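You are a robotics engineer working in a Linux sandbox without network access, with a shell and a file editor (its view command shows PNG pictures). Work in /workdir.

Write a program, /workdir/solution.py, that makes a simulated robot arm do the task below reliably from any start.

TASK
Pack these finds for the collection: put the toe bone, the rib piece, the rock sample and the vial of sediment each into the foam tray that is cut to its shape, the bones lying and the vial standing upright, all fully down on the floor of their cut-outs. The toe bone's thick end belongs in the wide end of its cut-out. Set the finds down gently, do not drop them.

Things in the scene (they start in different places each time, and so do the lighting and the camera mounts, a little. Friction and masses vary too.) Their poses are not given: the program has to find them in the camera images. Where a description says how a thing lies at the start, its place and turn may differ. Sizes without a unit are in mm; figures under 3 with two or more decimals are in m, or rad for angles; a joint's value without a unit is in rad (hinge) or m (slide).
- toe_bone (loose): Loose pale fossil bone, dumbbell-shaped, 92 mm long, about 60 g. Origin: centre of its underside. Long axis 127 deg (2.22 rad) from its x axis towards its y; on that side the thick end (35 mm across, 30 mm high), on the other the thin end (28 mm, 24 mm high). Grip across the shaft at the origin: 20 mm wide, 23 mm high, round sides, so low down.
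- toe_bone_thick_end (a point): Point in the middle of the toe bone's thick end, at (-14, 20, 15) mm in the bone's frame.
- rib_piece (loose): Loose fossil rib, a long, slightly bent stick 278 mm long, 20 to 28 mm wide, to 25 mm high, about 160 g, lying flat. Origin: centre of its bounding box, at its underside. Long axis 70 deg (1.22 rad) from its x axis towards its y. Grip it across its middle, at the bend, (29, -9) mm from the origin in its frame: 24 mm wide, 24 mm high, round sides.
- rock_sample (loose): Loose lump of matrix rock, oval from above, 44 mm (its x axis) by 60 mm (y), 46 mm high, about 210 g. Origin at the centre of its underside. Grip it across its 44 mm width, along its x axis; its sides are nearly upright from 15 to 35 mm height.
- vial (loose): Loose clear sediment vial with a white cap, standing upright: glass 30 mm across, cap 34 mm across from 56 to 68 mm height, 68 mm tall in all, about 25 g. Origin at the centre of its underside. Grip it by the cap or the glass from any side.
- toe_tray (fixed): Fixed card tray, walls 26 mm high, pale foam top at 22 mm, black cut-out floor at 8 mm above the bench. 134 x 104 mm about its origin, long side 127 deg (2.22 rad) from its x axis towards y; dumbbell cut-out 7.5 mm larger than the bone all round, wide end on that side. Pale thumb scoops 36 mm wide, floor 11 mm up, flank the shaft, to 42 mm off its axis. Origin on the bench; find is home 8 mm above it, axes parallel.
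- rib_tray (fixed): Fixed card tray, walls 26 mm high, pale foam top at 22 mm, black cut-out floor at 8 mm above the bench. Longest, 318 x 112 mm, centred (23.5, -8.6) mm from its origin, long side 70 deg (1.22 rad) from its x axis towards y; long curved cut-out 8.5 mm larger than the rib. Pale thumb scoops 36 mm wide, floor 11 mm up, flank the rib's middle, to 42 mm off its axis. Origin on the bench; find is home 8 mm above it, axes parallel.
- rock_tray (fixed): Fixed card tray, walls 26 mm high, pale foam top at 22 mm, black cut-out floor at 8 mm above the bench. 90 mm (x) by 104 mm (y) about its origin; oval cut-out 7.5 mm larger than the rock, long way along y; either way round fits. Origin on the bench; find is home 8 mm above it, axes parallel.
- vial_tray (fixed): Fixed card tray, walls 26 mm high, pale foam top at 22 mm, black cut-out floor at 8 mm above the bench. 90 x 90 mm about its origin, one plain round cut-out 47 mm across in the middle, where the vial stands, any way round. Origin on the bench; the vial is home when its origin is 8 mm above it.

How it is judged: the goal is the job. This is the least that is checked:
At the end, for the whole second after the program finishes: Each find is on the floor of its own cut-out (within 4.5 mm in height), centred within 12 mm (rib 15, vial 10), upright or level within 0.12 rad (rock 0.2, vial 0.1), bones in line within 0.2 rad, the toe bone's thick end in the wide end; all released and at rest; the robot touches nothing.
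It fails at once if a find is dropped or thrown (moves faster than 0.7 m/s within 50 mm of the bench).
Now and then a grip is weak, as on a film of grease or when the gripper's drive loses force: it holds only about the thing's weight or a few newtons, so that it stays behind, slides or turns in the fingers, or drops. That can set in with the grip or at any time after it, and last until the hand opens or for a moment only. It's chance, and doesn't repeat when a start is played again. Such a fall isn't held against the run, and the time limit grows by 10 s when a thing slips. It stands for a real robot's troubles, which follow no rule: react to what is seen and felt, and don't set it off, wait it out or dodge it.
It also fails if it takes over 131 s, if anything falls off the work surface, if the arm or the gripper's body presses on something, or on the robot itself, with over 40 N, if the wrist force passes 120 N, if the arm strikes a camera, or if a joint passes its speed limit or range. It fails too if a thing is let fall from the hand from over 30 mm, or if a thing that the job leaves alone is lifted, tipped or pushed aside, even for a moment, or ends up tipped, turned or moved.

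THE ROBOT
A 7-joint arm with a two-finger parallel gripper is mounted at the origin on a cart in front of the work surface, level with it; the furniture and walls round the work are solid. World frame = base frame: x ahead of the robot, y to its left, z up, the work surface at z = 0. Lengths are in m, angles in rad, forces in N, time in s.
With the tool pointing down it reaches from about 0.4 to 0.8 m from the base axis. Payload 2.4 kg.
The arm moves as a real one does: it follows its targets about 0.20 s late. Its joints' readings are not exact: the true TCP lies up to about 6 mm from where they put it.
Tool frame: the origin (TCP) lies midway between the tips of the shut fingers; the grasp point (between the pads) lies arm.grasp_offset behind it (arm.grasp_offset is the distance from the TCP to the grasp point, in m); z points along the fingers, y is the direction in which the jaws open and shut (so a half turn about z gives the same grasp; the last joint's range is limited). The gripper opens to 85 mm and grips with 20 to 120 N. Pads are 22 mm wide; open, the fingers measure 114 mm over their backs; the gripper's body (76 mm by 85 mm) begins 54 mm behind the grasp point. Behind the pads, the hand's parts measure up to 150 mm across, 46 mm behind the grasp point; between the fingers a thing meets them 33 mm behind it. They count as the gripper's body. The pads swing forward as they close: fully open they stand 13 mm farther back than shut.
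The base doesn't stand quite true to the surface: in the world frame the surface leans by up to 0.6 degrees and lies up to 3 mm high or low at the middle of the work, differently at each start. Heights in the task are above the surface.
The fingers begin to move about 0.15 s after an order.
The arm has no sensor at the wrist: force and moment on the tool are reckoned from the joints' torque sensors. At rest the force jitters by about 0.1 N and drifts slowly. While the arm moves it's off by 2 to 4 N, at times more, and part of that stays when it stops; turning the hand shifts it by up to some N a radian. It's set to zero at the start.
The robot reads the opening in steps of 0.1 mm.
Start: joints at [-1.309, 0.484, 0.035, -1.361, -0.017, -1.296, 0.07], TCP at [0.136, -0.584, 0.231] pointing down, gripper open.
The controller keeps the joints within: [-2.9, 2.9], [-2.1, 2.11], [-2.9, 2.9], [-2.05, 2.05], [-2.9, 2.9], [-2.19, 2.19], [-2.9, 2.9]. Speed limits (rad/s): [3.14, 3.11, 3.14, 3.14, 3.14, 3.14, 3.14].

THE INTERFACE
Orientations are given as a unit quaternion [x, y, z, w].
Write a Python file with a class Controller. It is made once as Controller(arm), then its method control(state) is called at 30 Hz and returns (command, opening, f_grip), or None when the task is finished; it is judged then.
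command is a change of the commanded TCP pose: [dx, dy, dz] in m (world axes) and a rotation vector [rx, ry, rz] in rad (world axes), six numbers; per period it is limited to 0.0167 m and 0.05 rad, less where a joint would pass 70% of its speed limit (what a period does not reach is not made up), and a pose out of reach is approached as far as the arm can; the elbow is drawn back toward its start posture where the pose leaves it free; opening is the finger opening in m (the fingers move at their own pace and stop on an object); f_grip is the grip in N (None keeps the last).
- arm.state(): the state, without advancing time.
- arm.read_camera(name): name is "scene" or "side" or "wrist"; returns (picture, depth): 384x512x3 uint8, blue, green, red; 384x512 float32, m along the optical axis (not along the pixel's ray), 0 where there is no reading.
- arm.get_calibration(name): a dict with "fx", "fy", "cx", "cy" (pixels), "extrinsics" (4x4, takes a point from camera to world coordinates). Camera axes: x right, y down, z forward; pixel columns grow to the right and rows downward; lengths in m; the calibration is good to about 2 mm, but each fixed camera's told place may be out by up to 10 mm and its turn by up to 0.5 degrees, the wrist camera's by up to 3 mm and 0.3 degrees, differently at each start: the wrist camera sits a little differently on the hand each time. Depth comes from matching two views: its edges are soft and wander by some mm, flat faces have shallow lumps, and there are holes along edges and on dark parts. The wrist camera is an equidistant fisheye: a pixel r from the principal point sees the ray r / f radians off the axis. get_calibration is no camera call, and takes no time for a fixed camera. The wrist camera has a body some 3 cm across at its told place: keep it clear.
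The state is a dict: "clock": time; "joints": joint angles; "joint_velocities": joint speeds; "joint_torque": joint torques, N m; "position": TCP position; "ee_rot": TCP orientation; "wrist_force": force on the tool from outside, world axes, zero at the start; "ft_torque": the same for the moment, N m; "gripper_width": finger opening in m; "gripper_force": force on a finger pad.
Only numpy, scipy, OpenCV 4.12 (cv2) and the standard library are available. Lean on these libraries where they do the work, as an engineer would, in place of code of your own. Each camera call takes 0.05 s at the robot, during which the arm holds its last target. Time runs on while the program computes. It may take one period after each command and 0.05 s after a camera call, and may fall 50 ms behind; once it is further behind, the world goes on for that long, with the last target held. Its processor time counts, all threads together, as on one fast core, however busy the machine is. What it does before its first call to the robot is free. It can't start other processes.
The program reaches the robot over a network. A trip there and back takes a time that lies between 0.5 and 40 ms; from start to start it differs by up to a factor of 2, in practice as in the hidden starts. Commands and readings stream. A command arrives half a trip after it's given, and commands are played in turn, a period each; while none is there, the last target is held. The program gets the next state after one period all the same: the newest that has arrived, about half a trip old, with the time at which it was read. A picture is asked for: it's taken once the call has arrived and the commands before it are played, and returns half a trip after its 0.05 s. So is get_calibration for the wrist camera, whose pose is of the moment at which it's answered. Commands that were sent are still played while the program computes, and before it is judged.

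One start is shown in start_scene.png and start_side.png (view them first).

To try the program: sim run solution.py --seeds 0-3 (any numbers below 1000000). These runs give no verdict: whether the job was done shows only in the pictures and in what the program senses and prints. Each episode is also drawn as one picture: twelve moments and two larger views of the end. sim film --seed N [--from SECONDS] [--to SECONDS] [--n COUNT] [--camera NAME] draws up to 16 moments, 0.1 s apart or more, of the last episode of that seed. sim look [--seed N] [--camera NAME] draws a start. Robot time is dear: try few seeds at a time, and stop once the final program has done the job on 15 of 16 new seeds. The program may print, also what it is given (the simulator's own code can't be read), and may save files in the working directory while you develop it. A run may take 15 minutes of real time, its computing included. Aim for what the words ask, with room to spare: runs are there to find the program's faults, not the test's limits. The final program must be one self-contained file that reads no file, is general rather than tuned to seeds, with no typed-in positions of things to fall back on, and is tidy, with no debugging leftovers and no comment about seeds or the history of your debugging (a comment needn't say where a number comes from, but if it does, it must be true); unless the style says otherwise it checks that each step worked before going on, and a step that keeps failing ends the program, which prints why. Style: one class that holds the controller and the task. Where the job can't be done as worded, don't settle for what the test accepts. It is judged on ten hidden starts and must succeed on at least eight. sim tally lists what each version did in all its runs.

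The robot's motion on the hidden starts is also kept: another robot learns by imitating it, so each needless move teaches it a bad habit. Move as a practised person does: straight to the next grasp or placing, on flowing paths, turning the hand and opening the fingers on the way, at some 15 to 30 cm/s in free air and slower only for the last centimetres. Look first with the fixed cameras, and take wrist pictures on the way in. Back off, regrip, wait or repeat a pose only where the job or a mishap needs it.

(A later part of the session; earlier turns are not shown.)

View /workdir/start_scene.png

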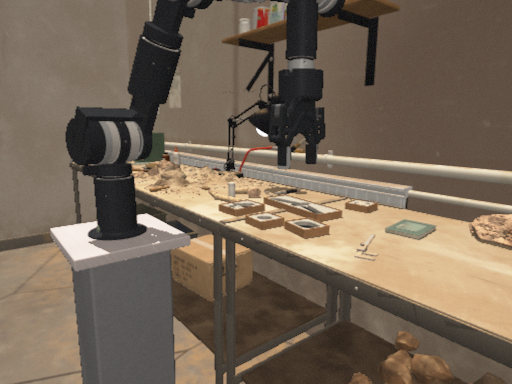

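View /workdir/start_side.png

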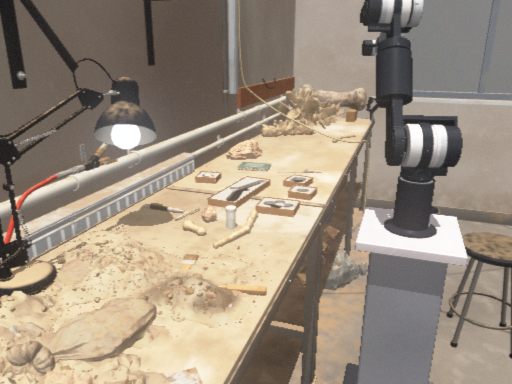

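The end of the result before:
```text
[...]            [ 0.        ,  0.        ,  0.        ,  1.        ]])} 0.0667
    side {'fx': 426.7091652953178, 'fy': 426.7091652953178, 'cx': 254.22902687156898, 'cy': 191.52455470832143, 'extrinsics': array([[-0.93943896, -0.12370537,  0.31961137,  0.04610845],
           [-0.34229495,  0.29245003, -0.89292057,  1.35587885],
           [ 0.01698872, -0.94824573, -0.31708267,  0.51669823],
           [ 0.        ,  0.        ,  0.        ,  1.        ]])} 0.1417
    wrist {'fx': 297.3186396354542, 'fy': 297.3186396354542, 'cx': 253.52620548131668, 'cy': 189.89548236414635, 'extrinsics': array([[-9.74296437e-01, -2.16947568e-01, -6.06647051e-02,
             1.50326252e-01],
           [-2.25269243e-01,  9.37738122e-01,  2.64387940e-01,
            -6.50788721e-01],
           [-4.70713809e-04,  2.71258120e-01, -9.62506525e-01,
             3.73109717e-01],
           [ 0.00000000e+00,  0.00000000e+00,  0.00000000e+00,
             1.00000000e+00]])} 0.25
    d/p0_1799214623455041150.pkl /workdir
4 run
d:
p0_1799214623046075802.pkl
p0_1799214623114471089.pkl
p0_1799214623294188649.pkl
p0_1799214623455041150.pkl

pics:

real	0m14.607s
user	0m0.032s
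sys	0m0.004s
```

```bash
cd /workdir; cat > u.py <<'E'
import numpy as np, cv2, pickle, glob
def cloud(dep,cal,fish=False):
    v,u=np.mgrid[:384,:512]
    x=(u-cal['cx'])/cal['fx']; y=(v-cal['cy'])/cal['fy']
    if fish:
        r=np.hypot(x,y)+1e-9; k=np.tan(r)/r; x=x*k;y=y*k
    P=np.stack([x*dep,y*dep,dep],-1); T=cal['extrinsics']
    return P@T[:3,:3].T+T[:3,3]
def top(P,img,ok,res=0.002,x0=0.2,x1=1.0,y0=-0.6,y1=0.6):
    P=P[ok];c=img[ok]; m=(P[:,2]<0.15)&(P[:,2]>-.05);P=P[m];c=c[m]
    o=np.argsort(P[:,2]);P=P[o];c=c[o]
    H=int((x1-x0)/res);W=int((y1-y0)/res)
    i=((x1-P[:,0])/res).astype(int);j=((y1-P[:,1])/res).astype(int)
    m=(i>=0)&(i<H)&(j>=0)&(j<W)
    A=np.zeros((H,W,3),np.uint8);Z=np.full((H,W),np.nan)
    A[i[m],j[m]]=c[m];Z[i[m],j[m]]=P[m,2]
    return A,Z
def zc(Z,lo=-.01,hi=.06):
    c=cv2.applyColorMap((np.clip((np.nan_to_num(Z)-lo)/(hi-lo),0,1)*255).astype(np.uint8),cv2.COLORMAP_TURBO); c[np.isnan(Z)]=0; return c
E
cat > v0.py <<'E'
from u import *
fs=sorted(glob.glob('d/p0*'))
rows=[];r2=[]
for f in fs:
    o=pickle.load(open(f,'rb')); row=[];q=[]
    for n,sl in (('scene',np.s_[150:270,180:420]),('side',np.s_[150:270,130:370])):
        (im,d),c=o[n];P=cloud(d,c); Z=np.where(d>0,P[...,2],np.nan)
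        row+=[cv2.resize(a[sl],None,fx=2,fy=2,interpolation=cv2.INTER_NEAREST) for a in (im,zc(Z))]
        A,Z=top(P,im,d>0,res=.004); q+=[A,zc(Z)]
    rows.append(np.hstack(row)); r2.append(np.hstack(q))
cv2.imwrite('a.png',np.vstack(rows));cv2.imwrite('b.png',cv2.resize(np.vstack(r2),None,fx=1.6,fy=1.6,interpolation=0))
(im,d),c=o['wrist'];cv2.imwrite('c.png',np.hstack([im,zc(np.where(d>0,d,np.nan),0,.6)]))
E
python3 v0.py; ls pics
```

View /workdir/a.png

View /workdir/b.png

View /workdir/c.png

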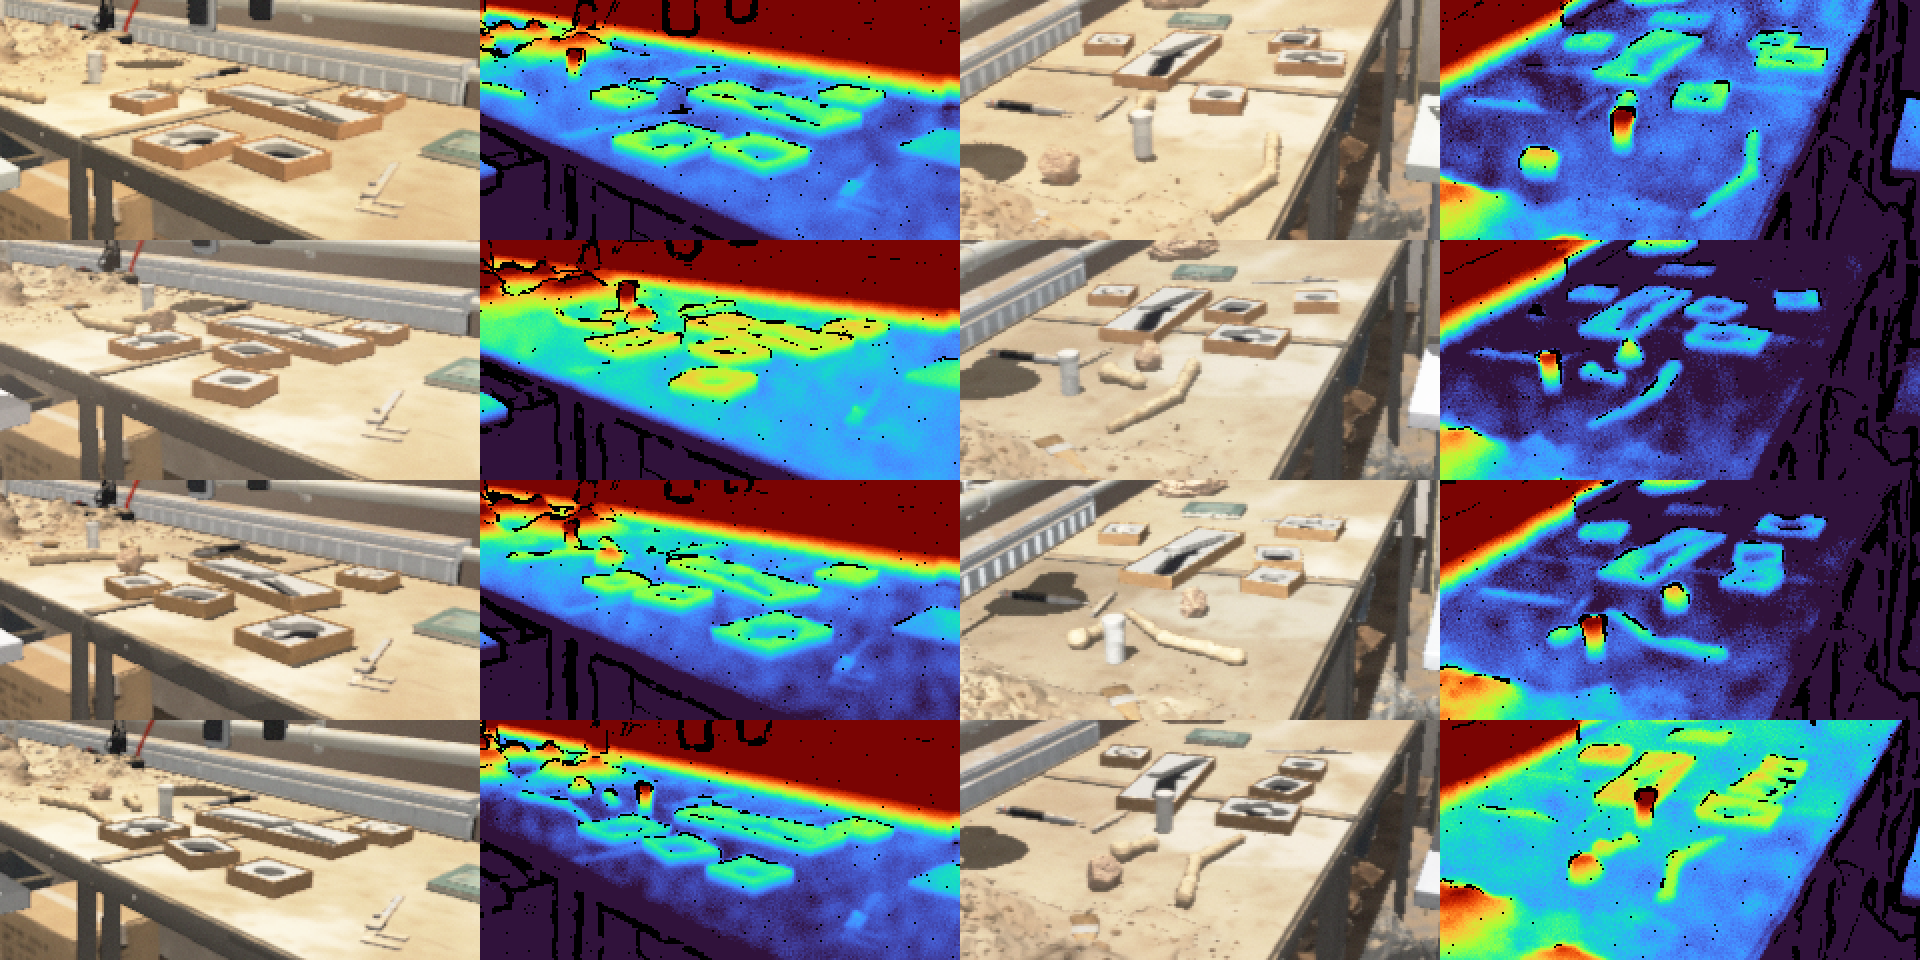

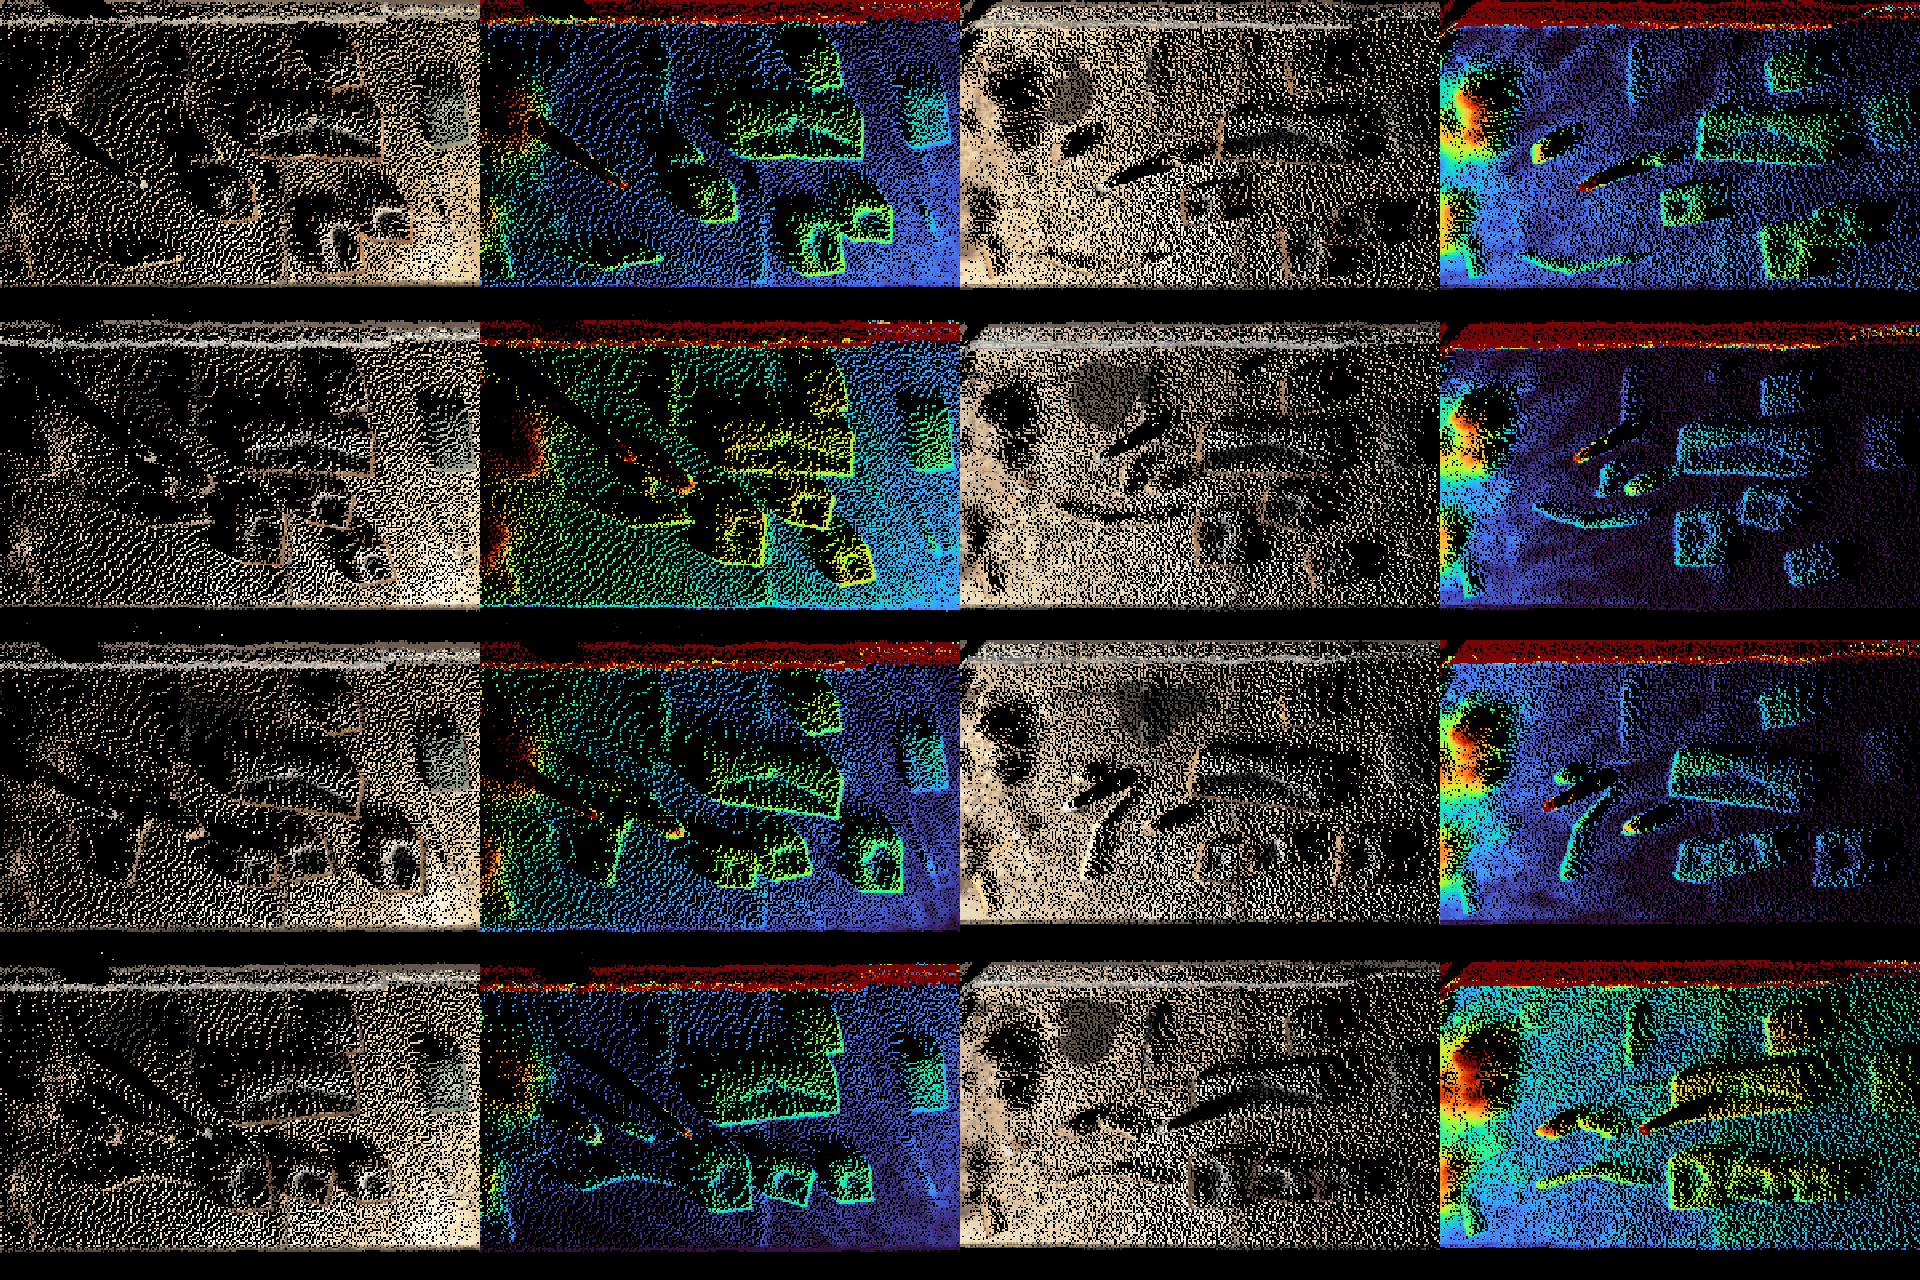

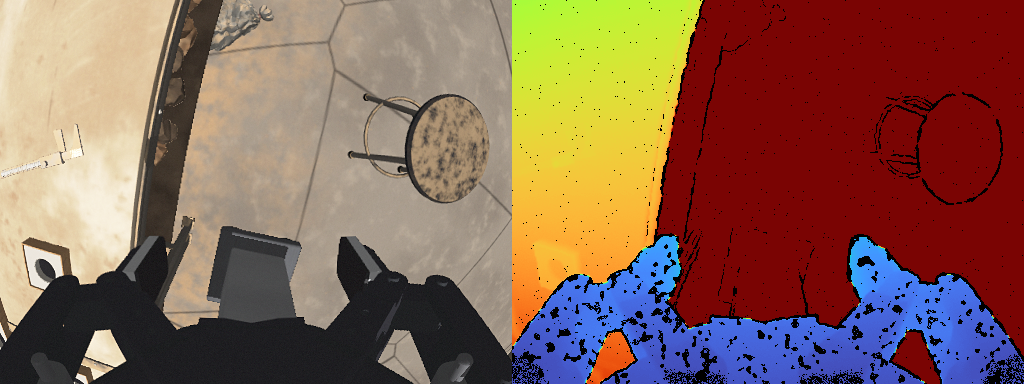

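```bash
cd /workdir; cat > v1.py <<'E'
from u import *
from scipy.spatial.transform import Rotation as R
import matplotlib
E
python3 v1.py; cat > v1.py <<'E'
from u import *
from scipy.spatial.transform import Rotation as R
fs=sorted(glob.glob('d/p0*'))
Z=np.full((240,400),np.nan)
for f in fs:
    o=pickle.load(open(f,'rb'))
    st=o['st'];T=np.eye(4);T[:3,:3]=R.from_quat(st['ee_rot']).as_matrix();T[:3,3]=st['position']
    print(np.round(np.linalg.inv(T)@o['wrist'][1]['extrinsics'],4))
    for n in ('scene','side'):
        (im,d),c=o[n];P=cloud(d,c)[d>0]
        P=P[(P[:,2]>0.09)&(P[:,2]<1.0)&(P[:,0]>0)&(P[:,0]<1.2)&(abs(P[:,1])<1)]
        i=((1.2-P[:,0])/.005).astype(int);j=((1-P[:,1])/.005).astype(int)
        np.fmin.at(Z,(i,j),P[:,2])
        L=P[(P[:,0]>.3)&(P[:,0]<.9)&(P[:,1]>0)&(P[:,1]<.5)]; print(n,L.min(0),L.max(0))
cv2.imwrite('a.png',cv2.resize(zc(Z,0,1),None,fx=3,fy=3,interpolation=0))
E
python3 v1.py
```

View /workdir/a.png

```text
[[-7.000e-04 -9.625e-01 -2.711e-01  6.790e-02]
 [ 1.000e+00 -6.000e-04 -6.000e-04  6.000e-04]
 [ 4.000e-04 -2.711e-01  9.625e-01 -1.419e-01]
 [ 0.000e+00  0.000e+00  0.000e+00  1.000e+00]]
scene [3.11384004e-01 4.81054809e-05 1.25210006e-01] [0.89997022 0.49964495 0.88042998]
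side [0.74097309 0.02409561 0.23496017] [0.89993671 0.49862884 0.57246434]
[[-7.000e-04 -9.626e-01 -2.711e-01  6.790e-02]
 [ 1.000e+00 -6.000e-04 -6.000e-04  6.000e-04]
 [ 4.000e-04 -2.711e-01  9.626e-01 -1.419e-01]
 [ 0.000e+00  0.000e+00  0.000e+00  1.000e+00]]
scene [3.24410798e-01 9.66275896e-05 1.36415815e-01] [0.89996749 0.49917835 0.89914153]
side [0.7353162  0.02299813 0.20629744] [0.89997018 0.49965136 0.58976434]
[[-7.000e-04 -9.626e-01 -2.711e-01  6.790e-02]
 [ 1.000e+00 -6.000e-04 -6.000e-04  6.000e-04]
 [ 4.000e-04 -2.711e-01  9.626e-01 -1.419e-01]
 [ 0.000e+00  0.000e+00  0.000e+00  1.000e+00]]
scene [3.28768949e-01 3.80939549e-05 1.31364751e-01] [0.89932904 0.49939576 0.88969113]
side [0.73940348 0.08821054 0.24615797] [0.89995506 0.49923021 0.59027648]
[[-7.000e-04 -9.626e-01 -2.711e-01  6.790e-02]
 [ 1.000e+00 -6.000e-04 -6.000e-04  6.000e-04]
 [ 4.000e-04 -2.711e-01  9.626e-01 -1.419e-01]
 [ 0.000e+00  0.000e+00  0.000e+00  1.000e+00]]
scene [3.11959979e-01 2.65120680e-04 1.27172520e-01] [0.89994823 0.49964702 0.88650792]
side [0.71880069 0.12058075 0.22977269] [0.89995264 0.49950063 0.61380757]
Traceback (most recent call last):
  File "/workdir/v1.py", line 3, in <module>
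    import matplotlib
ModuleNotFoundError: No module named 'matplotlib'
```

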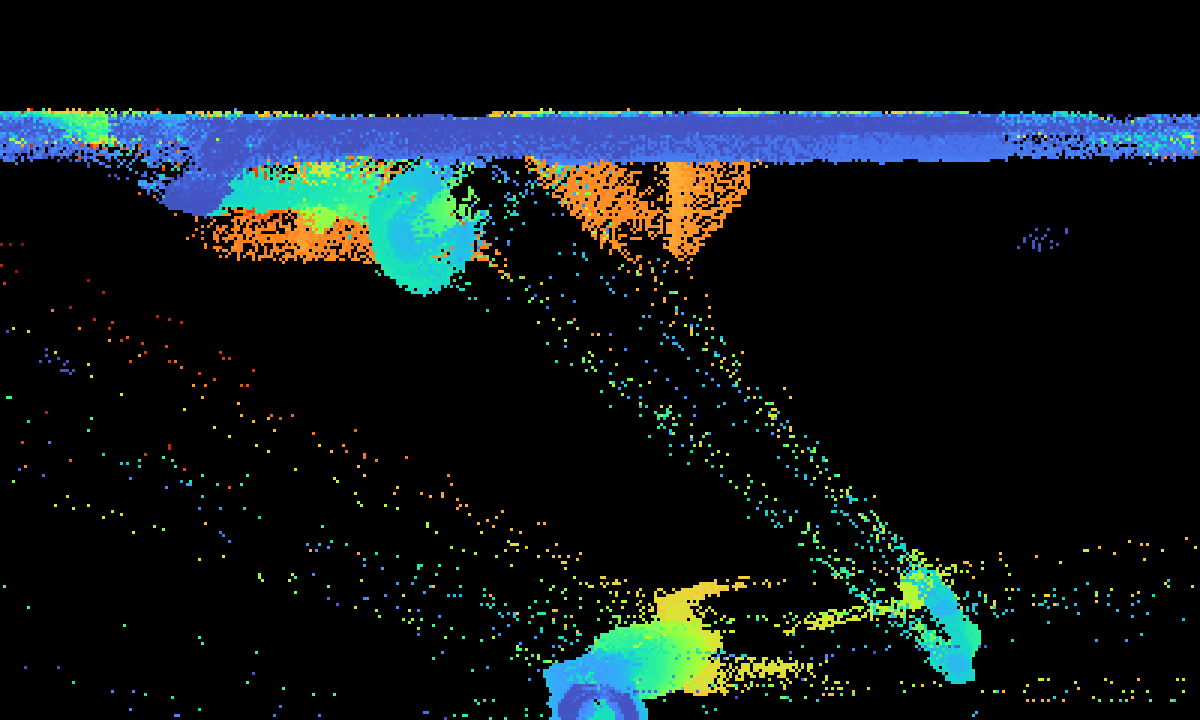

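```bash
cd /workdir; cat > probe1.py <<'E'
import numpy as np, pickle, time, os
from scipy.spatial.transform import Rotation as R
def down(y): return R.from_euler('z',y)*R.from_euler('x',np.pi)
class Controller:
    def __init__(s, arm):
        s.arm=arm; s.g=None; s.log=[]; s.pics=[]; s.open=.085
    def pic(s,tag,n='wrist'):
        t0=s.arm.state()['clock']; p=s.arm.read_camera(n); st=s.arm.state()
        s.log.append(st)
        s.pics.append(dict(tag=tag,n=n,t0=t0,st=st,pic=p))
    def move(s,p,yaw,T,shots=()):
        p0=s.p.copy(); r0=s.r; rv=(down(yaw)*r0.inv()).as_rotvec(); n=int(T*30)
        for i in range(1,n+1):
            a=i/n; a=a*a*(3-2*a); q=p0+(np.array(p)-p0)*a; r=R.from_rotvec(rv*a)*r0
            c=np.r_[q-s.p,(r*s.r.inv()).as_rotvec()]; s.p=q;s.r=r
            yield c
            if i in shots: s.pic('mov')
    def wait(s,T):
        for i in range(int(T*30)): yield np.zeros(6)
        print(np.round(s.st['position']-s.p,4), np.round((R.from_quat(s.st['ee_rot'])*s.r.inv()).as_rotvec(),4),np.round(s.st['joints'],2),np.round(s.st['wrist_force'],1))
    def run(s):
        s.p=s.st['position'].copy(); s.r=R.from_quat(s.st['ee_rot'])
        cal={n:s.arm.get_calibration(n) for n in ('scene','side','wrist')}; st0=s.arm.state()
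        for n in cal: s.pic('start',n)
        yield from s.move([.48,-.25,.2],0,2.5,(45,60)); yield from s.wait(.7); s.pic('rest')
        yield from s.move([.48,0,.2],0,1.5,(20,30)); yield from s.wait(.7); s.pic('rest')
        yield from s.move([.48,.27,.2],0,1.5,(20,30)); yield from s.wait(.7); s.pic('rest')
        s.open=.05
        yield from s.move([.48,.27,.1],0,1); yield from s.wait(.7); s.pic('rest')
        s.open=.0
        yield from s.move([.44,-.0,.1],0,1.5,(25,)); yield from s.wait(.7); s.pic('rest')
        s.open=.024
        yield from s.move([.40,-.25,.08],0,1.5,(25,)); yield from s.wait(.7); s.pic('rest')
        s.open=.085
        yield from s.move([.62,-.15,.08],0,1.5,(25,)); yield from s.wait(.7); s.pic('rest')
        fn='d/p1_%d.pkl'%(time.time_ns())
        pickle.dump(dict(cal=cal,st0=st0,log=s.log,pics=s.pics),open(fn,'wb')); print(fn)
    def control(s, st):
        s.st=st; st['cmd']=getattr(s,'p',None); s.log.append(st)
        if s.g is None: s.g=s.run()
        c=next(s.g,None)
        return None if c is None else (c,s.open,40)
E
time sim run probe1.py --seeds 0-3; ls d pics pics/*
```

```text
seed 0: ran (18.84 s)
  peaks (forces smoothed over 0.04 s; joint_speed as a share of its limit): {'wrist_N': 1.15, 'joint_speed': 0.19}
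  printed:
    [-0.0001 -0.0006  0.0004] [-0.0003 -0.0009 -0.0002] [-0.59  0.35  0.22 -1.64 -0.08 -1.16 -0.35] [-5.3 -2.8 -1.4]
    [-0.     -0.0006  0.0003] [-0.0001 -0.001  -0.0008] [-0.05  0.23  0.14 -1.79 -0.04 -1.11  0.11] [-6.  -2.9 -1.7]
    [ 0.0002 -0.0007  0.0004] [-0.0003 -0.0011 -0.0006] [ 0.45  0.38  0.16 -1.6  -0.06 -1.17  0.63] [-5.9 -2.5  0.1]
    [-0.0006 -0.0008  0.    ] [-0.0008  0.0001 -0.    ] [ 0.53  0.5   0.07 -1.69 -0.04 -0.95  0.61] [-5.8 -4.   0.9]
    [ 0.0001 -0.0001  0.0004] [ 0.     -0.0011  0.0006] [ 0.17  0.34 -0.11 -1.96  0.05 -0.84  0.03] [-6.3 -1.1 -0.9]
    [0.0002 0.     0.0004] [ 0.0004 -0.0014 -0.0001] [-0.34  0.45 -0.18 -1.88  0.11 -0.83 -0.58] [-6.3 -3.1 -1.3]
    [ 0.0001 -0.0003  0.0001] [-0.0001 -0.0005  0.0002] [-0.17  0.71 -0.02 -1.39  0.01 -1.04 -0.19] [-5.9 -4.  -0.6]
    d/p1_1799214871729946024.pkl
seed 1: ran (18.86 s)
  peaks (forces smoothed over 0.04 s; joint_speed as a share of its limit): {'wrist_N': 1.15, 'joint_speed': 0.19}
  printed:
    [-0.     -0.0006  0.001 ] [-0.0003 -0.0019 -0.0002] [-0.59  0.35  0.22 -1.64 -0.08 -1.16 -0.35] [1.3 5.8 0.2]
    [-0.     -0.0007  0.0009] [-0.     -0.0019 -0.0008] [-0.05  0.23  0.14 -1.79 -0.04 -1.12  0.11] [0.2 4.5 0.5]
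    [ 0.0002 -0.0007  0.001 ] [-0.0002 -0.0021 -0.0006] [ 0.45  0.38  0.16 -1.6  -0.07 -1.17  0.63] [1.8 4.4 1.4]
    [-0.0006 -0.0008  0.0006] [-0.0007 -0.0008  0.    ] [ 0.53  0.5   0.07 -1.69 -0.04 -0.95  0.61] [0.8 4.3 0.5]
    [ 0.0001 -0.0001  0.001 ] [ 0.     -0.0021  0.0006] [ 0.17  0.34 -0.11 -1.96  0.05 -0.84  0.03] [1.1 5.3 1.4]
    [ 0.0002 -0.      0.001 ] [ 0.0005 -0.0024 -0.0001] [-0.34  0.44 -0.18 -1.88  0.11 -0.83 -0.58] [ 1.4  6.2 -0.3]
    [ 0.0001 -0.0003  0.0007] [-0.     -0.0015  0.0002] [-0.17  0.71 -0.02 -1.39  0.01 -1.04 -0.19] [0.8 5.2 0.2]
    d/p1_1799214870632096805.pkl
seed 2: ran (18.87 s, 0.05 s of it while the program computed)
  peaks (forces smoothed over 0.04 s; joint_speed as a share of its limit): {'wrist_N': 1.15, 'joint_speed': 0.19}
  printed:
    [-0.0002 -0.0002  0.0001] [-0.0003 -0.     -0.0002] [-0.59  0.35  0.22 -1.64 -0.08 -1.16 -0.35] [ 0.8 -0.9  0.4]
    [-0.0001 -0.0003 -0.    ] [-0.0001 -0.0002 -0.0008] [-0.05  0.23  0.14 -1.79 -0.04 -1.12  0.11] [-1.   0.8  1. ]
    [ 0.0001 -0.0003  0.0001] [-0.0003 -0.0003 -0.0006] [ 0.45  0.38  0.16 -1.59 -0.06 -1.17  0.63] [0.2 0.1 0.4]
    [-0.0007 -0.0005 -0.0003] [-0.0008  0.0009 -0.    ] [ 0.53  0.51  0.07 -1.69 -0.04 -0.95  0.61] [-0.2  0.3 -0.9]
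    [-0.      0.0003  0.0001] [-0.     -0.0003  0.0006] [ 0.17  0.34 -0.11 -1.96  0.05 -0.84  0.03] [ 0.5  0.5 -0.7]
    [0.0001 0.0003 0.0001] [ 0.0004 -0.0005 -0.0002] [-0.34  0.45 -0.18 -1.88  0.1  -0.83 -0.57] [ 0.2  1.7 -0.2]
    [-0.      0.0001 -0.0002] [-0.0001  0.0003  0.0001] [-0.17  0.71 -0.02 -1.39  0.01 -1.04 -0.19] [-1.1 -0.2 -1.3]
    d/p1_1799214886499105846.pkl
seed 3: ran (18.77 s)
  peaks (forces smoothed over 0.04 s; joint_speed as a share of its limit): {'wrist_N': 1.15, 'joint_speed': 0.19}
  printed:
    [-0.0002 -0.0002  0.0001] [-0.0004 -0.     -0.0002] [-0.59  0.35  0.22 -1.64 -0.08 -1.16 -0.35] [-1.1 -1.7 -2.3]
    [-0.0001 -0.0003 -0.    ] [-0.0002 -0.0002 -0.0008] [-0.05  0.23  0.14 -1.79 -0.04 -1.12  0.11] [ 0.3 -0.8 -1.9]
    [ 0.0001 -0.0003  0.0001] [-0.0003 -0.0003 -0.0006] [ 0.45  0.38  0.16 -1.59 -0.06 -1.17  0.63] [-1.8 -1.5 -2.2]
    [-0.0007 -0.0005 -0.0003] [-0.0008  0.0009 -0.    ] [ 0.53  0.51  0.07 -1.69 -0.04 -0.95  0.61] [-1.3 -0.9 -0.9]
    [-0.      0.0003  0.0001] [-0.0001 -0.0002  0.0006] [ 0.17  0.34 -0.11 -1.96  0.05 -0.84  0.03] [-1.1 -0.3 -2.7]
    [0.     0.0003 0.0001] [ 0.0004 -0.0006 -0.0002] [-0.34  0.45 -0.18 -1.88  0.1  -0.83 -0.57] [-3.5 -0.3 -2.7]
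    [-0.      0.0001 -0.0002] [-0.0001  0.0003  0.0001] [-0.17  0.71 -0.02 -1.39  0.01 -1.04 -0.19] [-2.5  0.3 -1.4]
    d/p1_1799214870330242718.pkl
seed 0 drawn, picture: /workdir/pics/film_8_0.png
seed 1 drawn, picture: /workdir/pics/film_8_1.png
seed 2 drawn, picture: /workdir/pics/film_8_2.png
seed 3 drawn, picture: /workdir/pics/film_8_3.png
4 run
pics/film_8_0.png
pics/film_8_1.png
pics/film_8_2.png
pics/film_8_3.png

d:
p0_1799214623046075802.pkl
p0_1799214623114471089.pkl
p0_1799214623294188649.pkl
p0_1799214623455041150.pkl
p1_1799214870330242718.pkl
p1_1799214870632096805.pkl
p1_1799214871729946024.pkl
p1_1799214886499105846.pkl

pics:
film_8_0.png
film_8_1.png
film_8_2.png
film_8_3.png

real	1m24.191s
user	0m0.032s
sys	0m0.009s
```

```bash
cd /workdir; mv d/p1_1799214871729946024.pkl d/s0.pkl; mv d/p1_1799214870632096805.pkl d/s1.pkl; mv d/p1_1799214886499105846.pkl d/s2.pkl; mv d/p1_1799214870330242718.pkl d/s3.pkl
cat >> u.py <<'E'
from scipy.spatial.transform import Rotation as R
def pose(st):
    T=np.eye(4);T[:3,:3]=R.from_quat(st['ee_rot']).as_matrix();T[:3,3]=st['position'];return T
def load(k):
    o=pickle.load(open('d/s%d.pkl'%k,'rb')); o['X']=np.linalg.inv(pose(o['st0']))@o['cal']['wrist']['extrinsics']; return o
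E
cat > v2.py <<'E'
from u import *
import sys
o=load(int(sys.argv[1]));t=[]
for p in o['pics']:
    print(p['tag'],p['t0'],p['st']['clock'])
    if p['tag']=='rest' or len(t)==1:
        c=dict(o['cal']['wrist'],extrinsics=pose(p['st'])@o['X']); im,d=p['pic'];P=cloud(d,c,True)
        t.append(np.hstack([im,zc(np.where(d>0,P[...,2],np.nan))]))
cv2.imwrite('a.png',np.vstack([np.hstack(t[i:i+2]) for i in range(0,8,2)]))
E
python3 v2.py 0
```

View /workdir/a.png

View /workdir/pics/film_8_0.png

```text
start 0.0167 0.1
start 0.1 0.1833
start 0.1833 0.275
mov 1.775 1.8583
mov 2.3583 2.4417
rest 3.6417 3.725
mov 4.3917 4.475
mov 4.8083 4.8917
rest 6.0917 6.1833
mov 6.85 6.9333
mov 7.2667 7.35
rest 8.55 8.6333
rest 10.3333 10.4167
mov 11.25 11.3333
rest 12.7 12.7833
mov 13.6167 13.7083
rest 15.075 15.1583
mov 15.9917 16.075
rest 17.4417 17.525
```

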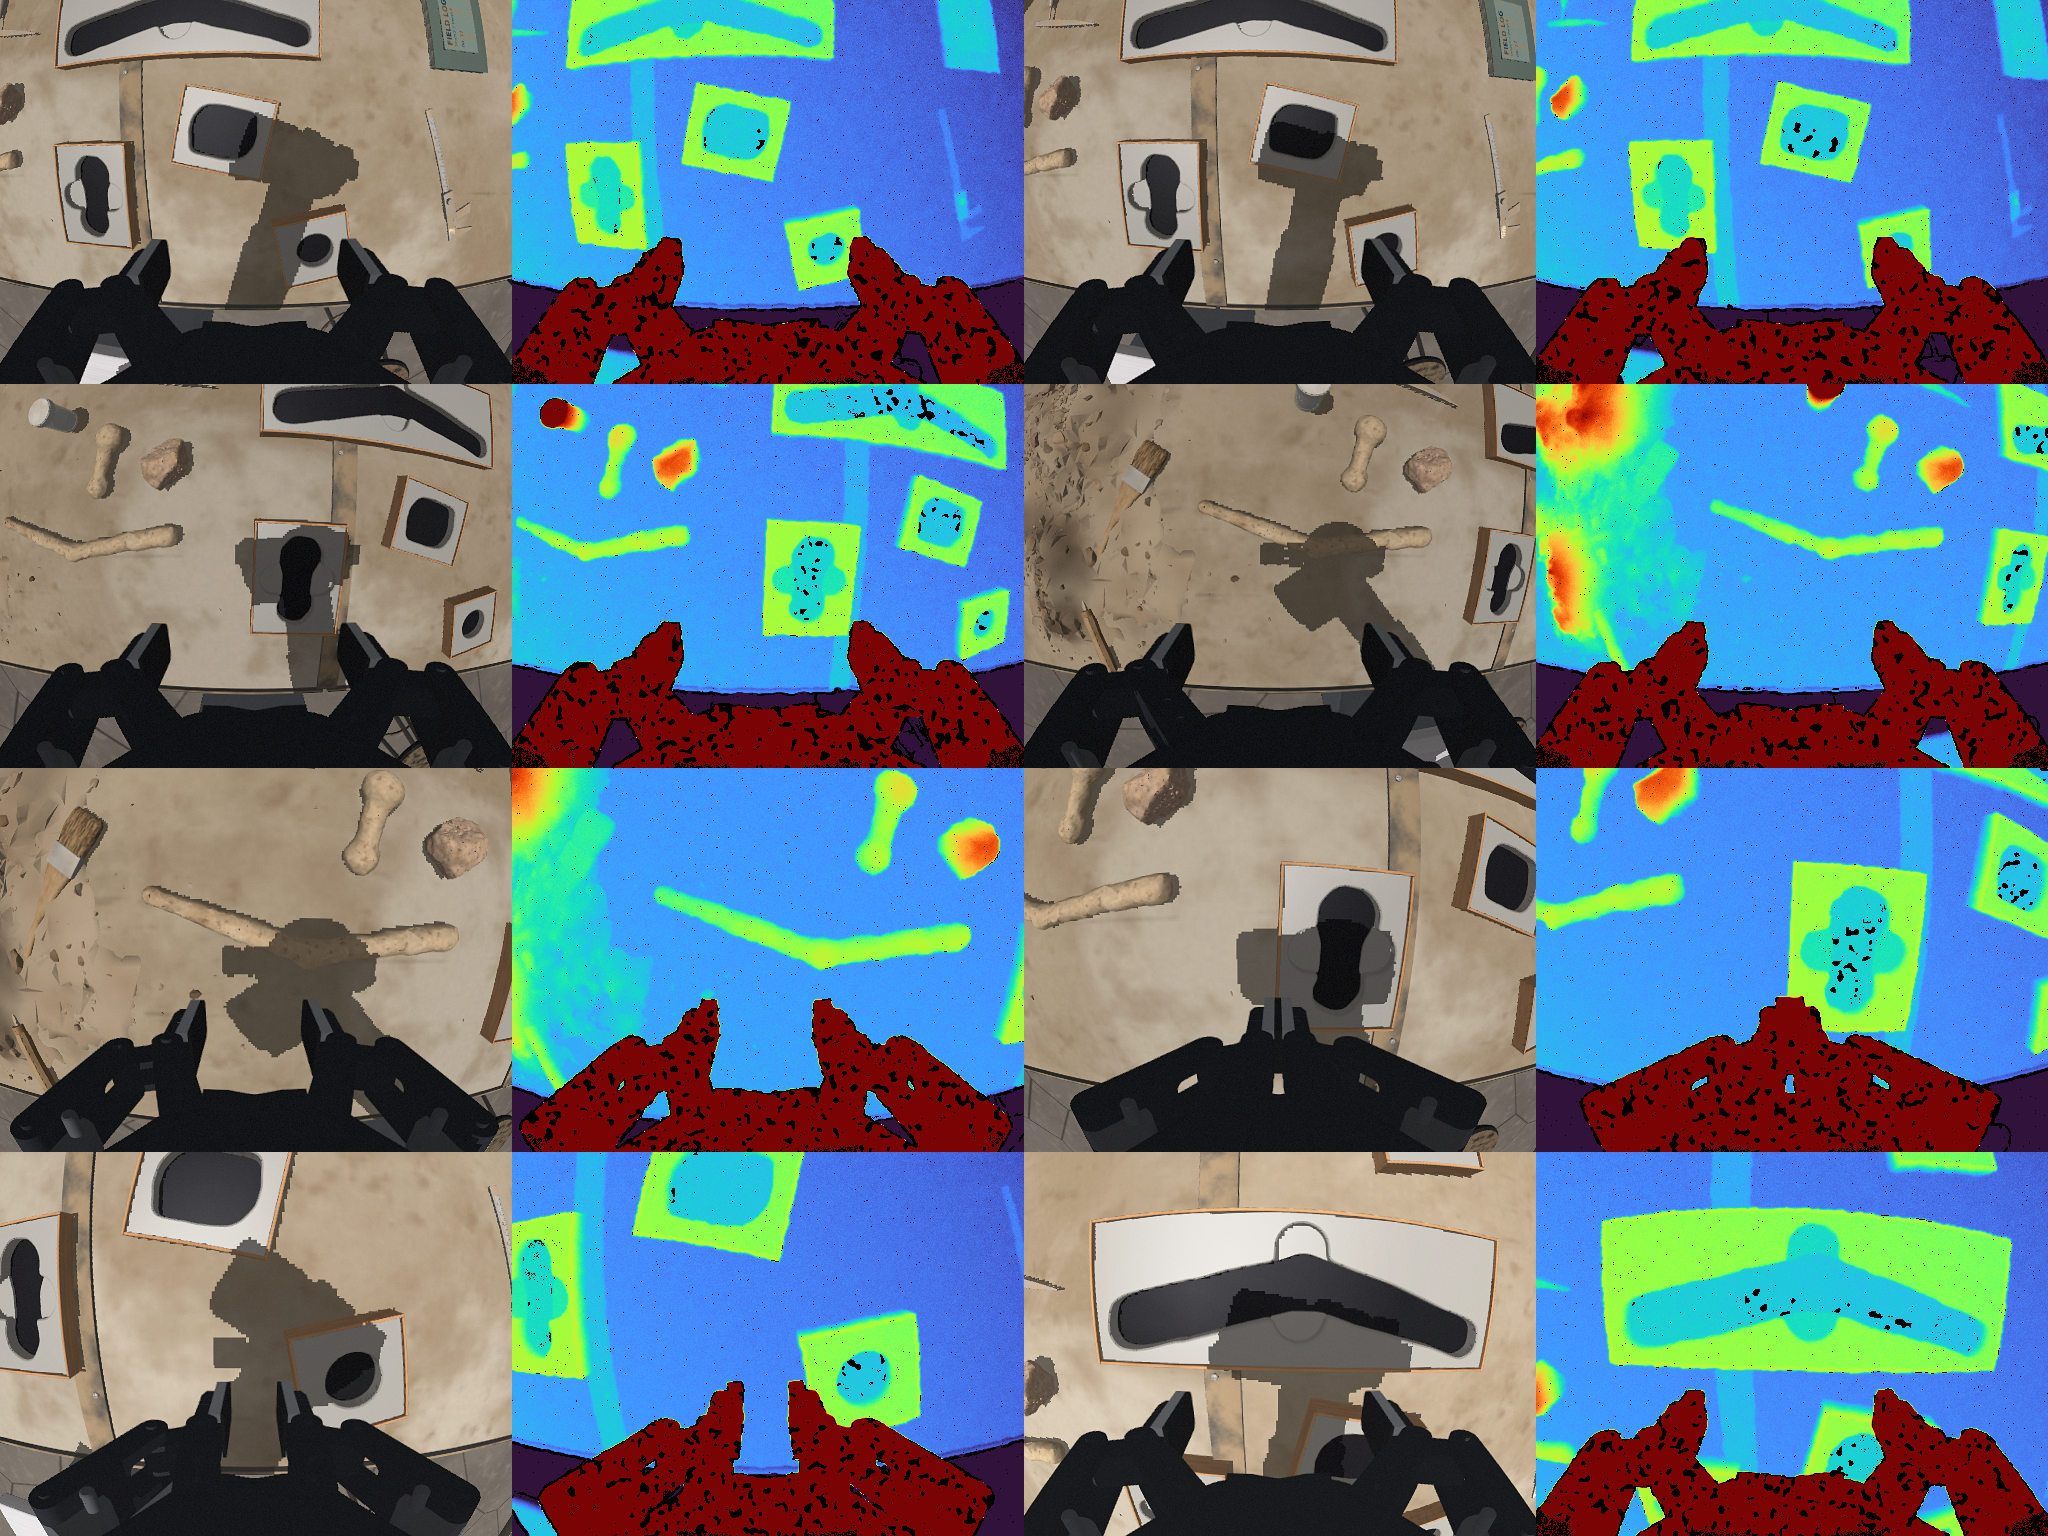

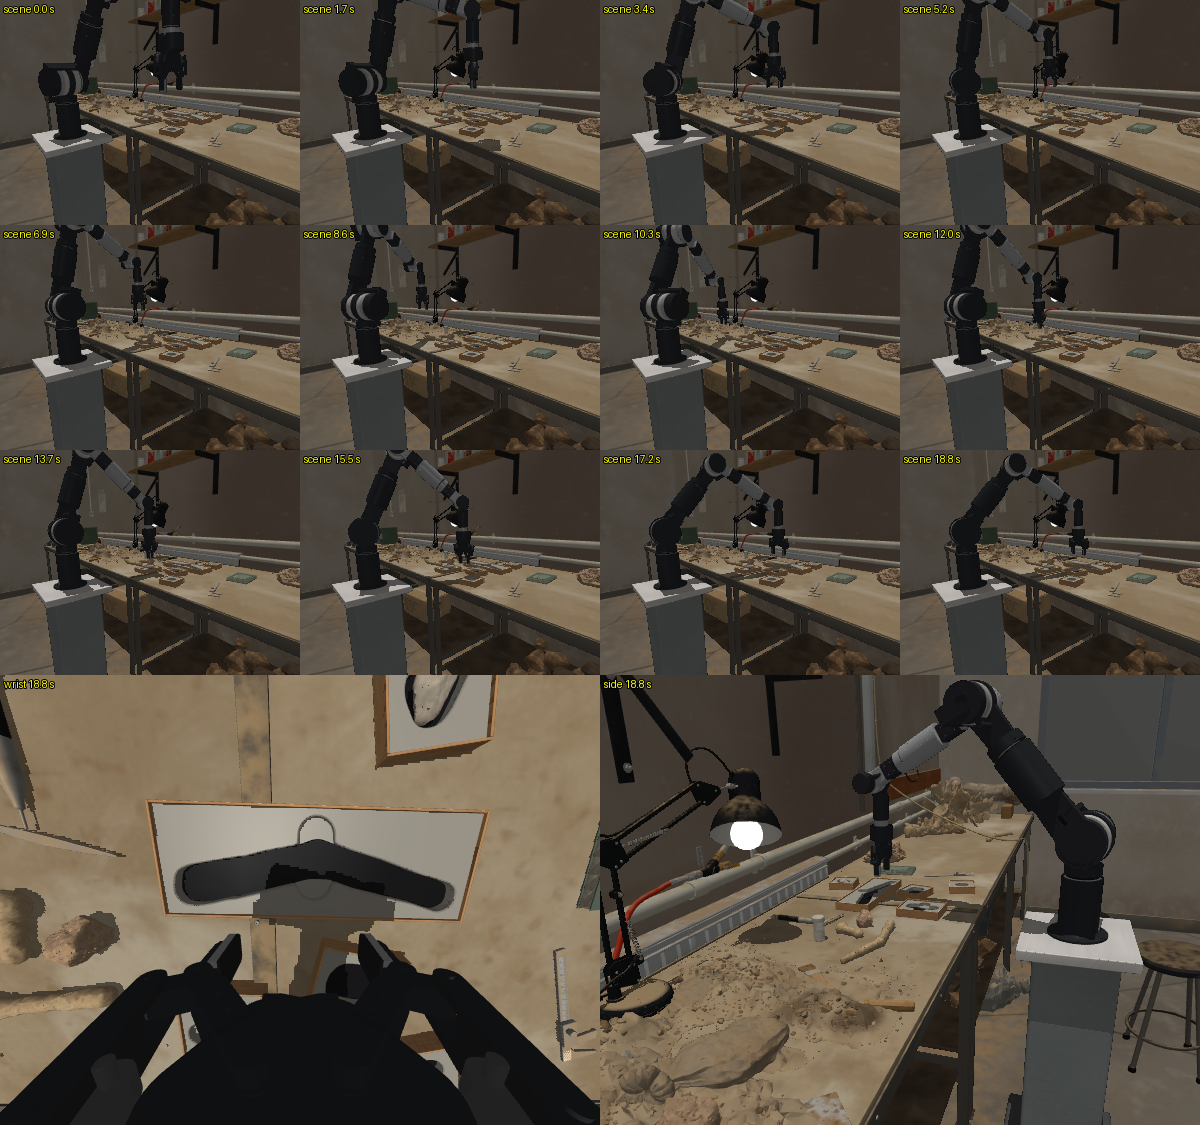

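```bash
cd /workdir; cat >> u.py <<'E'
def plane(P):
    Q=P[(abs(P[:,2])<.02)&(P[:,0]>.3)&(P[:,1]<.42)][::7]; A=np.c_[Q[:,:2],np.ones(len(Q))]
    c=np.array([0,0,np.percentile(Q[:,2],35)])
    for tol in (.006,.004,.0025,.0015,.0015):
        m=abs(Q[:,2]-A@c)<tol; c=np.linalg.lstsq(A[m],Q[m,2],rcond=None)[0]
    return c,np.std(Q[m,2]-A[m]@c)
def wcloud(o,p,T=None):
    T=pose(p['st']) if T is None else T
    c=dict(o['cal']['wrist'],extrinsics=T@o['X']); im,d=p['pic'];P=cloud(d,c,True)
    ok=d>0; P=P[ok]; pl,s=plane(P); P[:,2]-=P[:,:2]@pl[:2]+pl[2]
    return P,im[ok],pl,s
E
cat > v3.py <<'E'
from u import *
from scipy.interpolate import griddata
rows=[]
for k in range(4):
    o=load(k); r=[p for p in o['pics'] if p['tag']=='rest']
    for i,p in enumerate(r):
        P,C,pl,s=wcloud(o,p); q=p['st']['position']; print(k,i,np.round(pl[:2],4),'z@(.5,0)=%.1f z@tcp %.1f sd %.2f'%(1e3*(pl[0]*.5+pl[2]),1e3*(pl[:2]@q[:2]+pl[2]),s*1e3))
    row=[]
    for i in (0,2):
        P,C,pl,s=wcloud(o,r[i]); m=P[:,2]<.09
        A,Z=top(P,C,m,res=.0015,x0=.28,x1=.76,y0=-.5+.25*i,y1=.12+.25*i-.05*i); row+=[A,zc(Z)]
    rows.append(np.hstack(row))
cv2.imwrite('a.png',np.vstack(rows))
E
python3 v3.py
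```

View /workdir/a.png

```text
0 0 [-0.0093  0.0122] z@(.5,0)=4.5 z@tcp 1.6 sd 0.67
0 1 [-0.0092  0.0091] z@(.5,0)=2.9 z@tcp 3.1 sd 0.66
0 2 [-0.0073  0.0048] z@(.5,0)=3.1 z@tcp 4.5 sd 0.67
0 3 [-0.0066  0.0044] z@(.5,0)=3.1 z@tcp 4.4 sd 0.64
0 4 [-0.0087  0.0083] z@(.5,0)=2.6 z@tcp 3.1 sd 0.63
0 5 [-0.0083  0.0121] z@(.5,0)=3.9 z@tcp 1.7 sd 0.62
0 6 [-0.0097  0.0083] z@(.5,0)=4.2 z@tcp 1.8 sd 0.62
1 0 [-0.0179  0.0032] z@(.5,0)=-1.2 z@tcp -1.7 sd 0.67
1 1 [-0.0178  0.0001] z@(.5,0)=-2.0 z@tcp -1.7 sd 0.68
1 2 [-0.016  -0.0045] z@(.5,0)=-1.0 z@tcp -1.9 sd 0.68
1 3 [-0.0151 -0.0047] z@(.5,0)=-0.5 z@tcp -1.5 sd 0.62
1 4 [-0.0172 -0.0007] z@(.5,0)=-1.9 z@tcp -0.8 sd 0.63
1 5 [-0.017  0.003] z@(.5,0)=-1.2 z@tcp -0.2 sd 0.63
1 6 [-0.0181 -0.0007] z@(.5,0)=-0.5 z@tcp -2.5 sd 0.63
2 0 [-0.0064  0.0071] z@(.5,0)=-4.2 z@tcp -5.9 sd 0.68
2 1 [-0.0063  0.004 ] z@(.5,0)=-4.1 z@tcp -4.0 sd 0.67
2 2 [-0.0046 -0.0005] z@(.5,0)=-2.2 z@tcp -2.2 sd 0.67
2 3 [-0.0036 -0.0008] z@(.5,0)=-1.5 z@tcp -1.7 sd 0.64
2 4 [-0.0059  0.0033] z@(.5,0)=-3.8 z@tcp -3.4 sd 0.63
2 5 [-0.0056  0.007 ] z@(.5,0)=-3.9 z@tcp -5.0 sd 0.64
2 6 [-0.0067  0.0031] z@(.5,0)=-3.1 z@tcp -4.4 sd 0.63
3 0 [0.0002 0.0076] z@(.5,0)=-2.5 z@tcp -4.4 sd 0.68
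3 1 [0.0003 0.0044] z@(.5,0)=-3.6 z@tcp -3.6 sd 0.68
3 2 [0.0022 0.    ] z@(.5,0)=-2.9 z@tcp -2.9 sd 0.67
3 3 [ 0.003  -0.0004] z@(.5,0)=-2.4 z@tcp -2.6 sd 0.63
3 4 [0.0009 0.0037] z@(.5,0)=-3.5 z@tcp -3.5 sd 0.64
3 5 [0.0008 0.0074] z@(.5,0)=-2.6 z@tcp -4.5 sd 0.63
3 6 [0.     0.0038] z@(.5,0)=-1.9 z@tcp -2.5 sd 0.63
```

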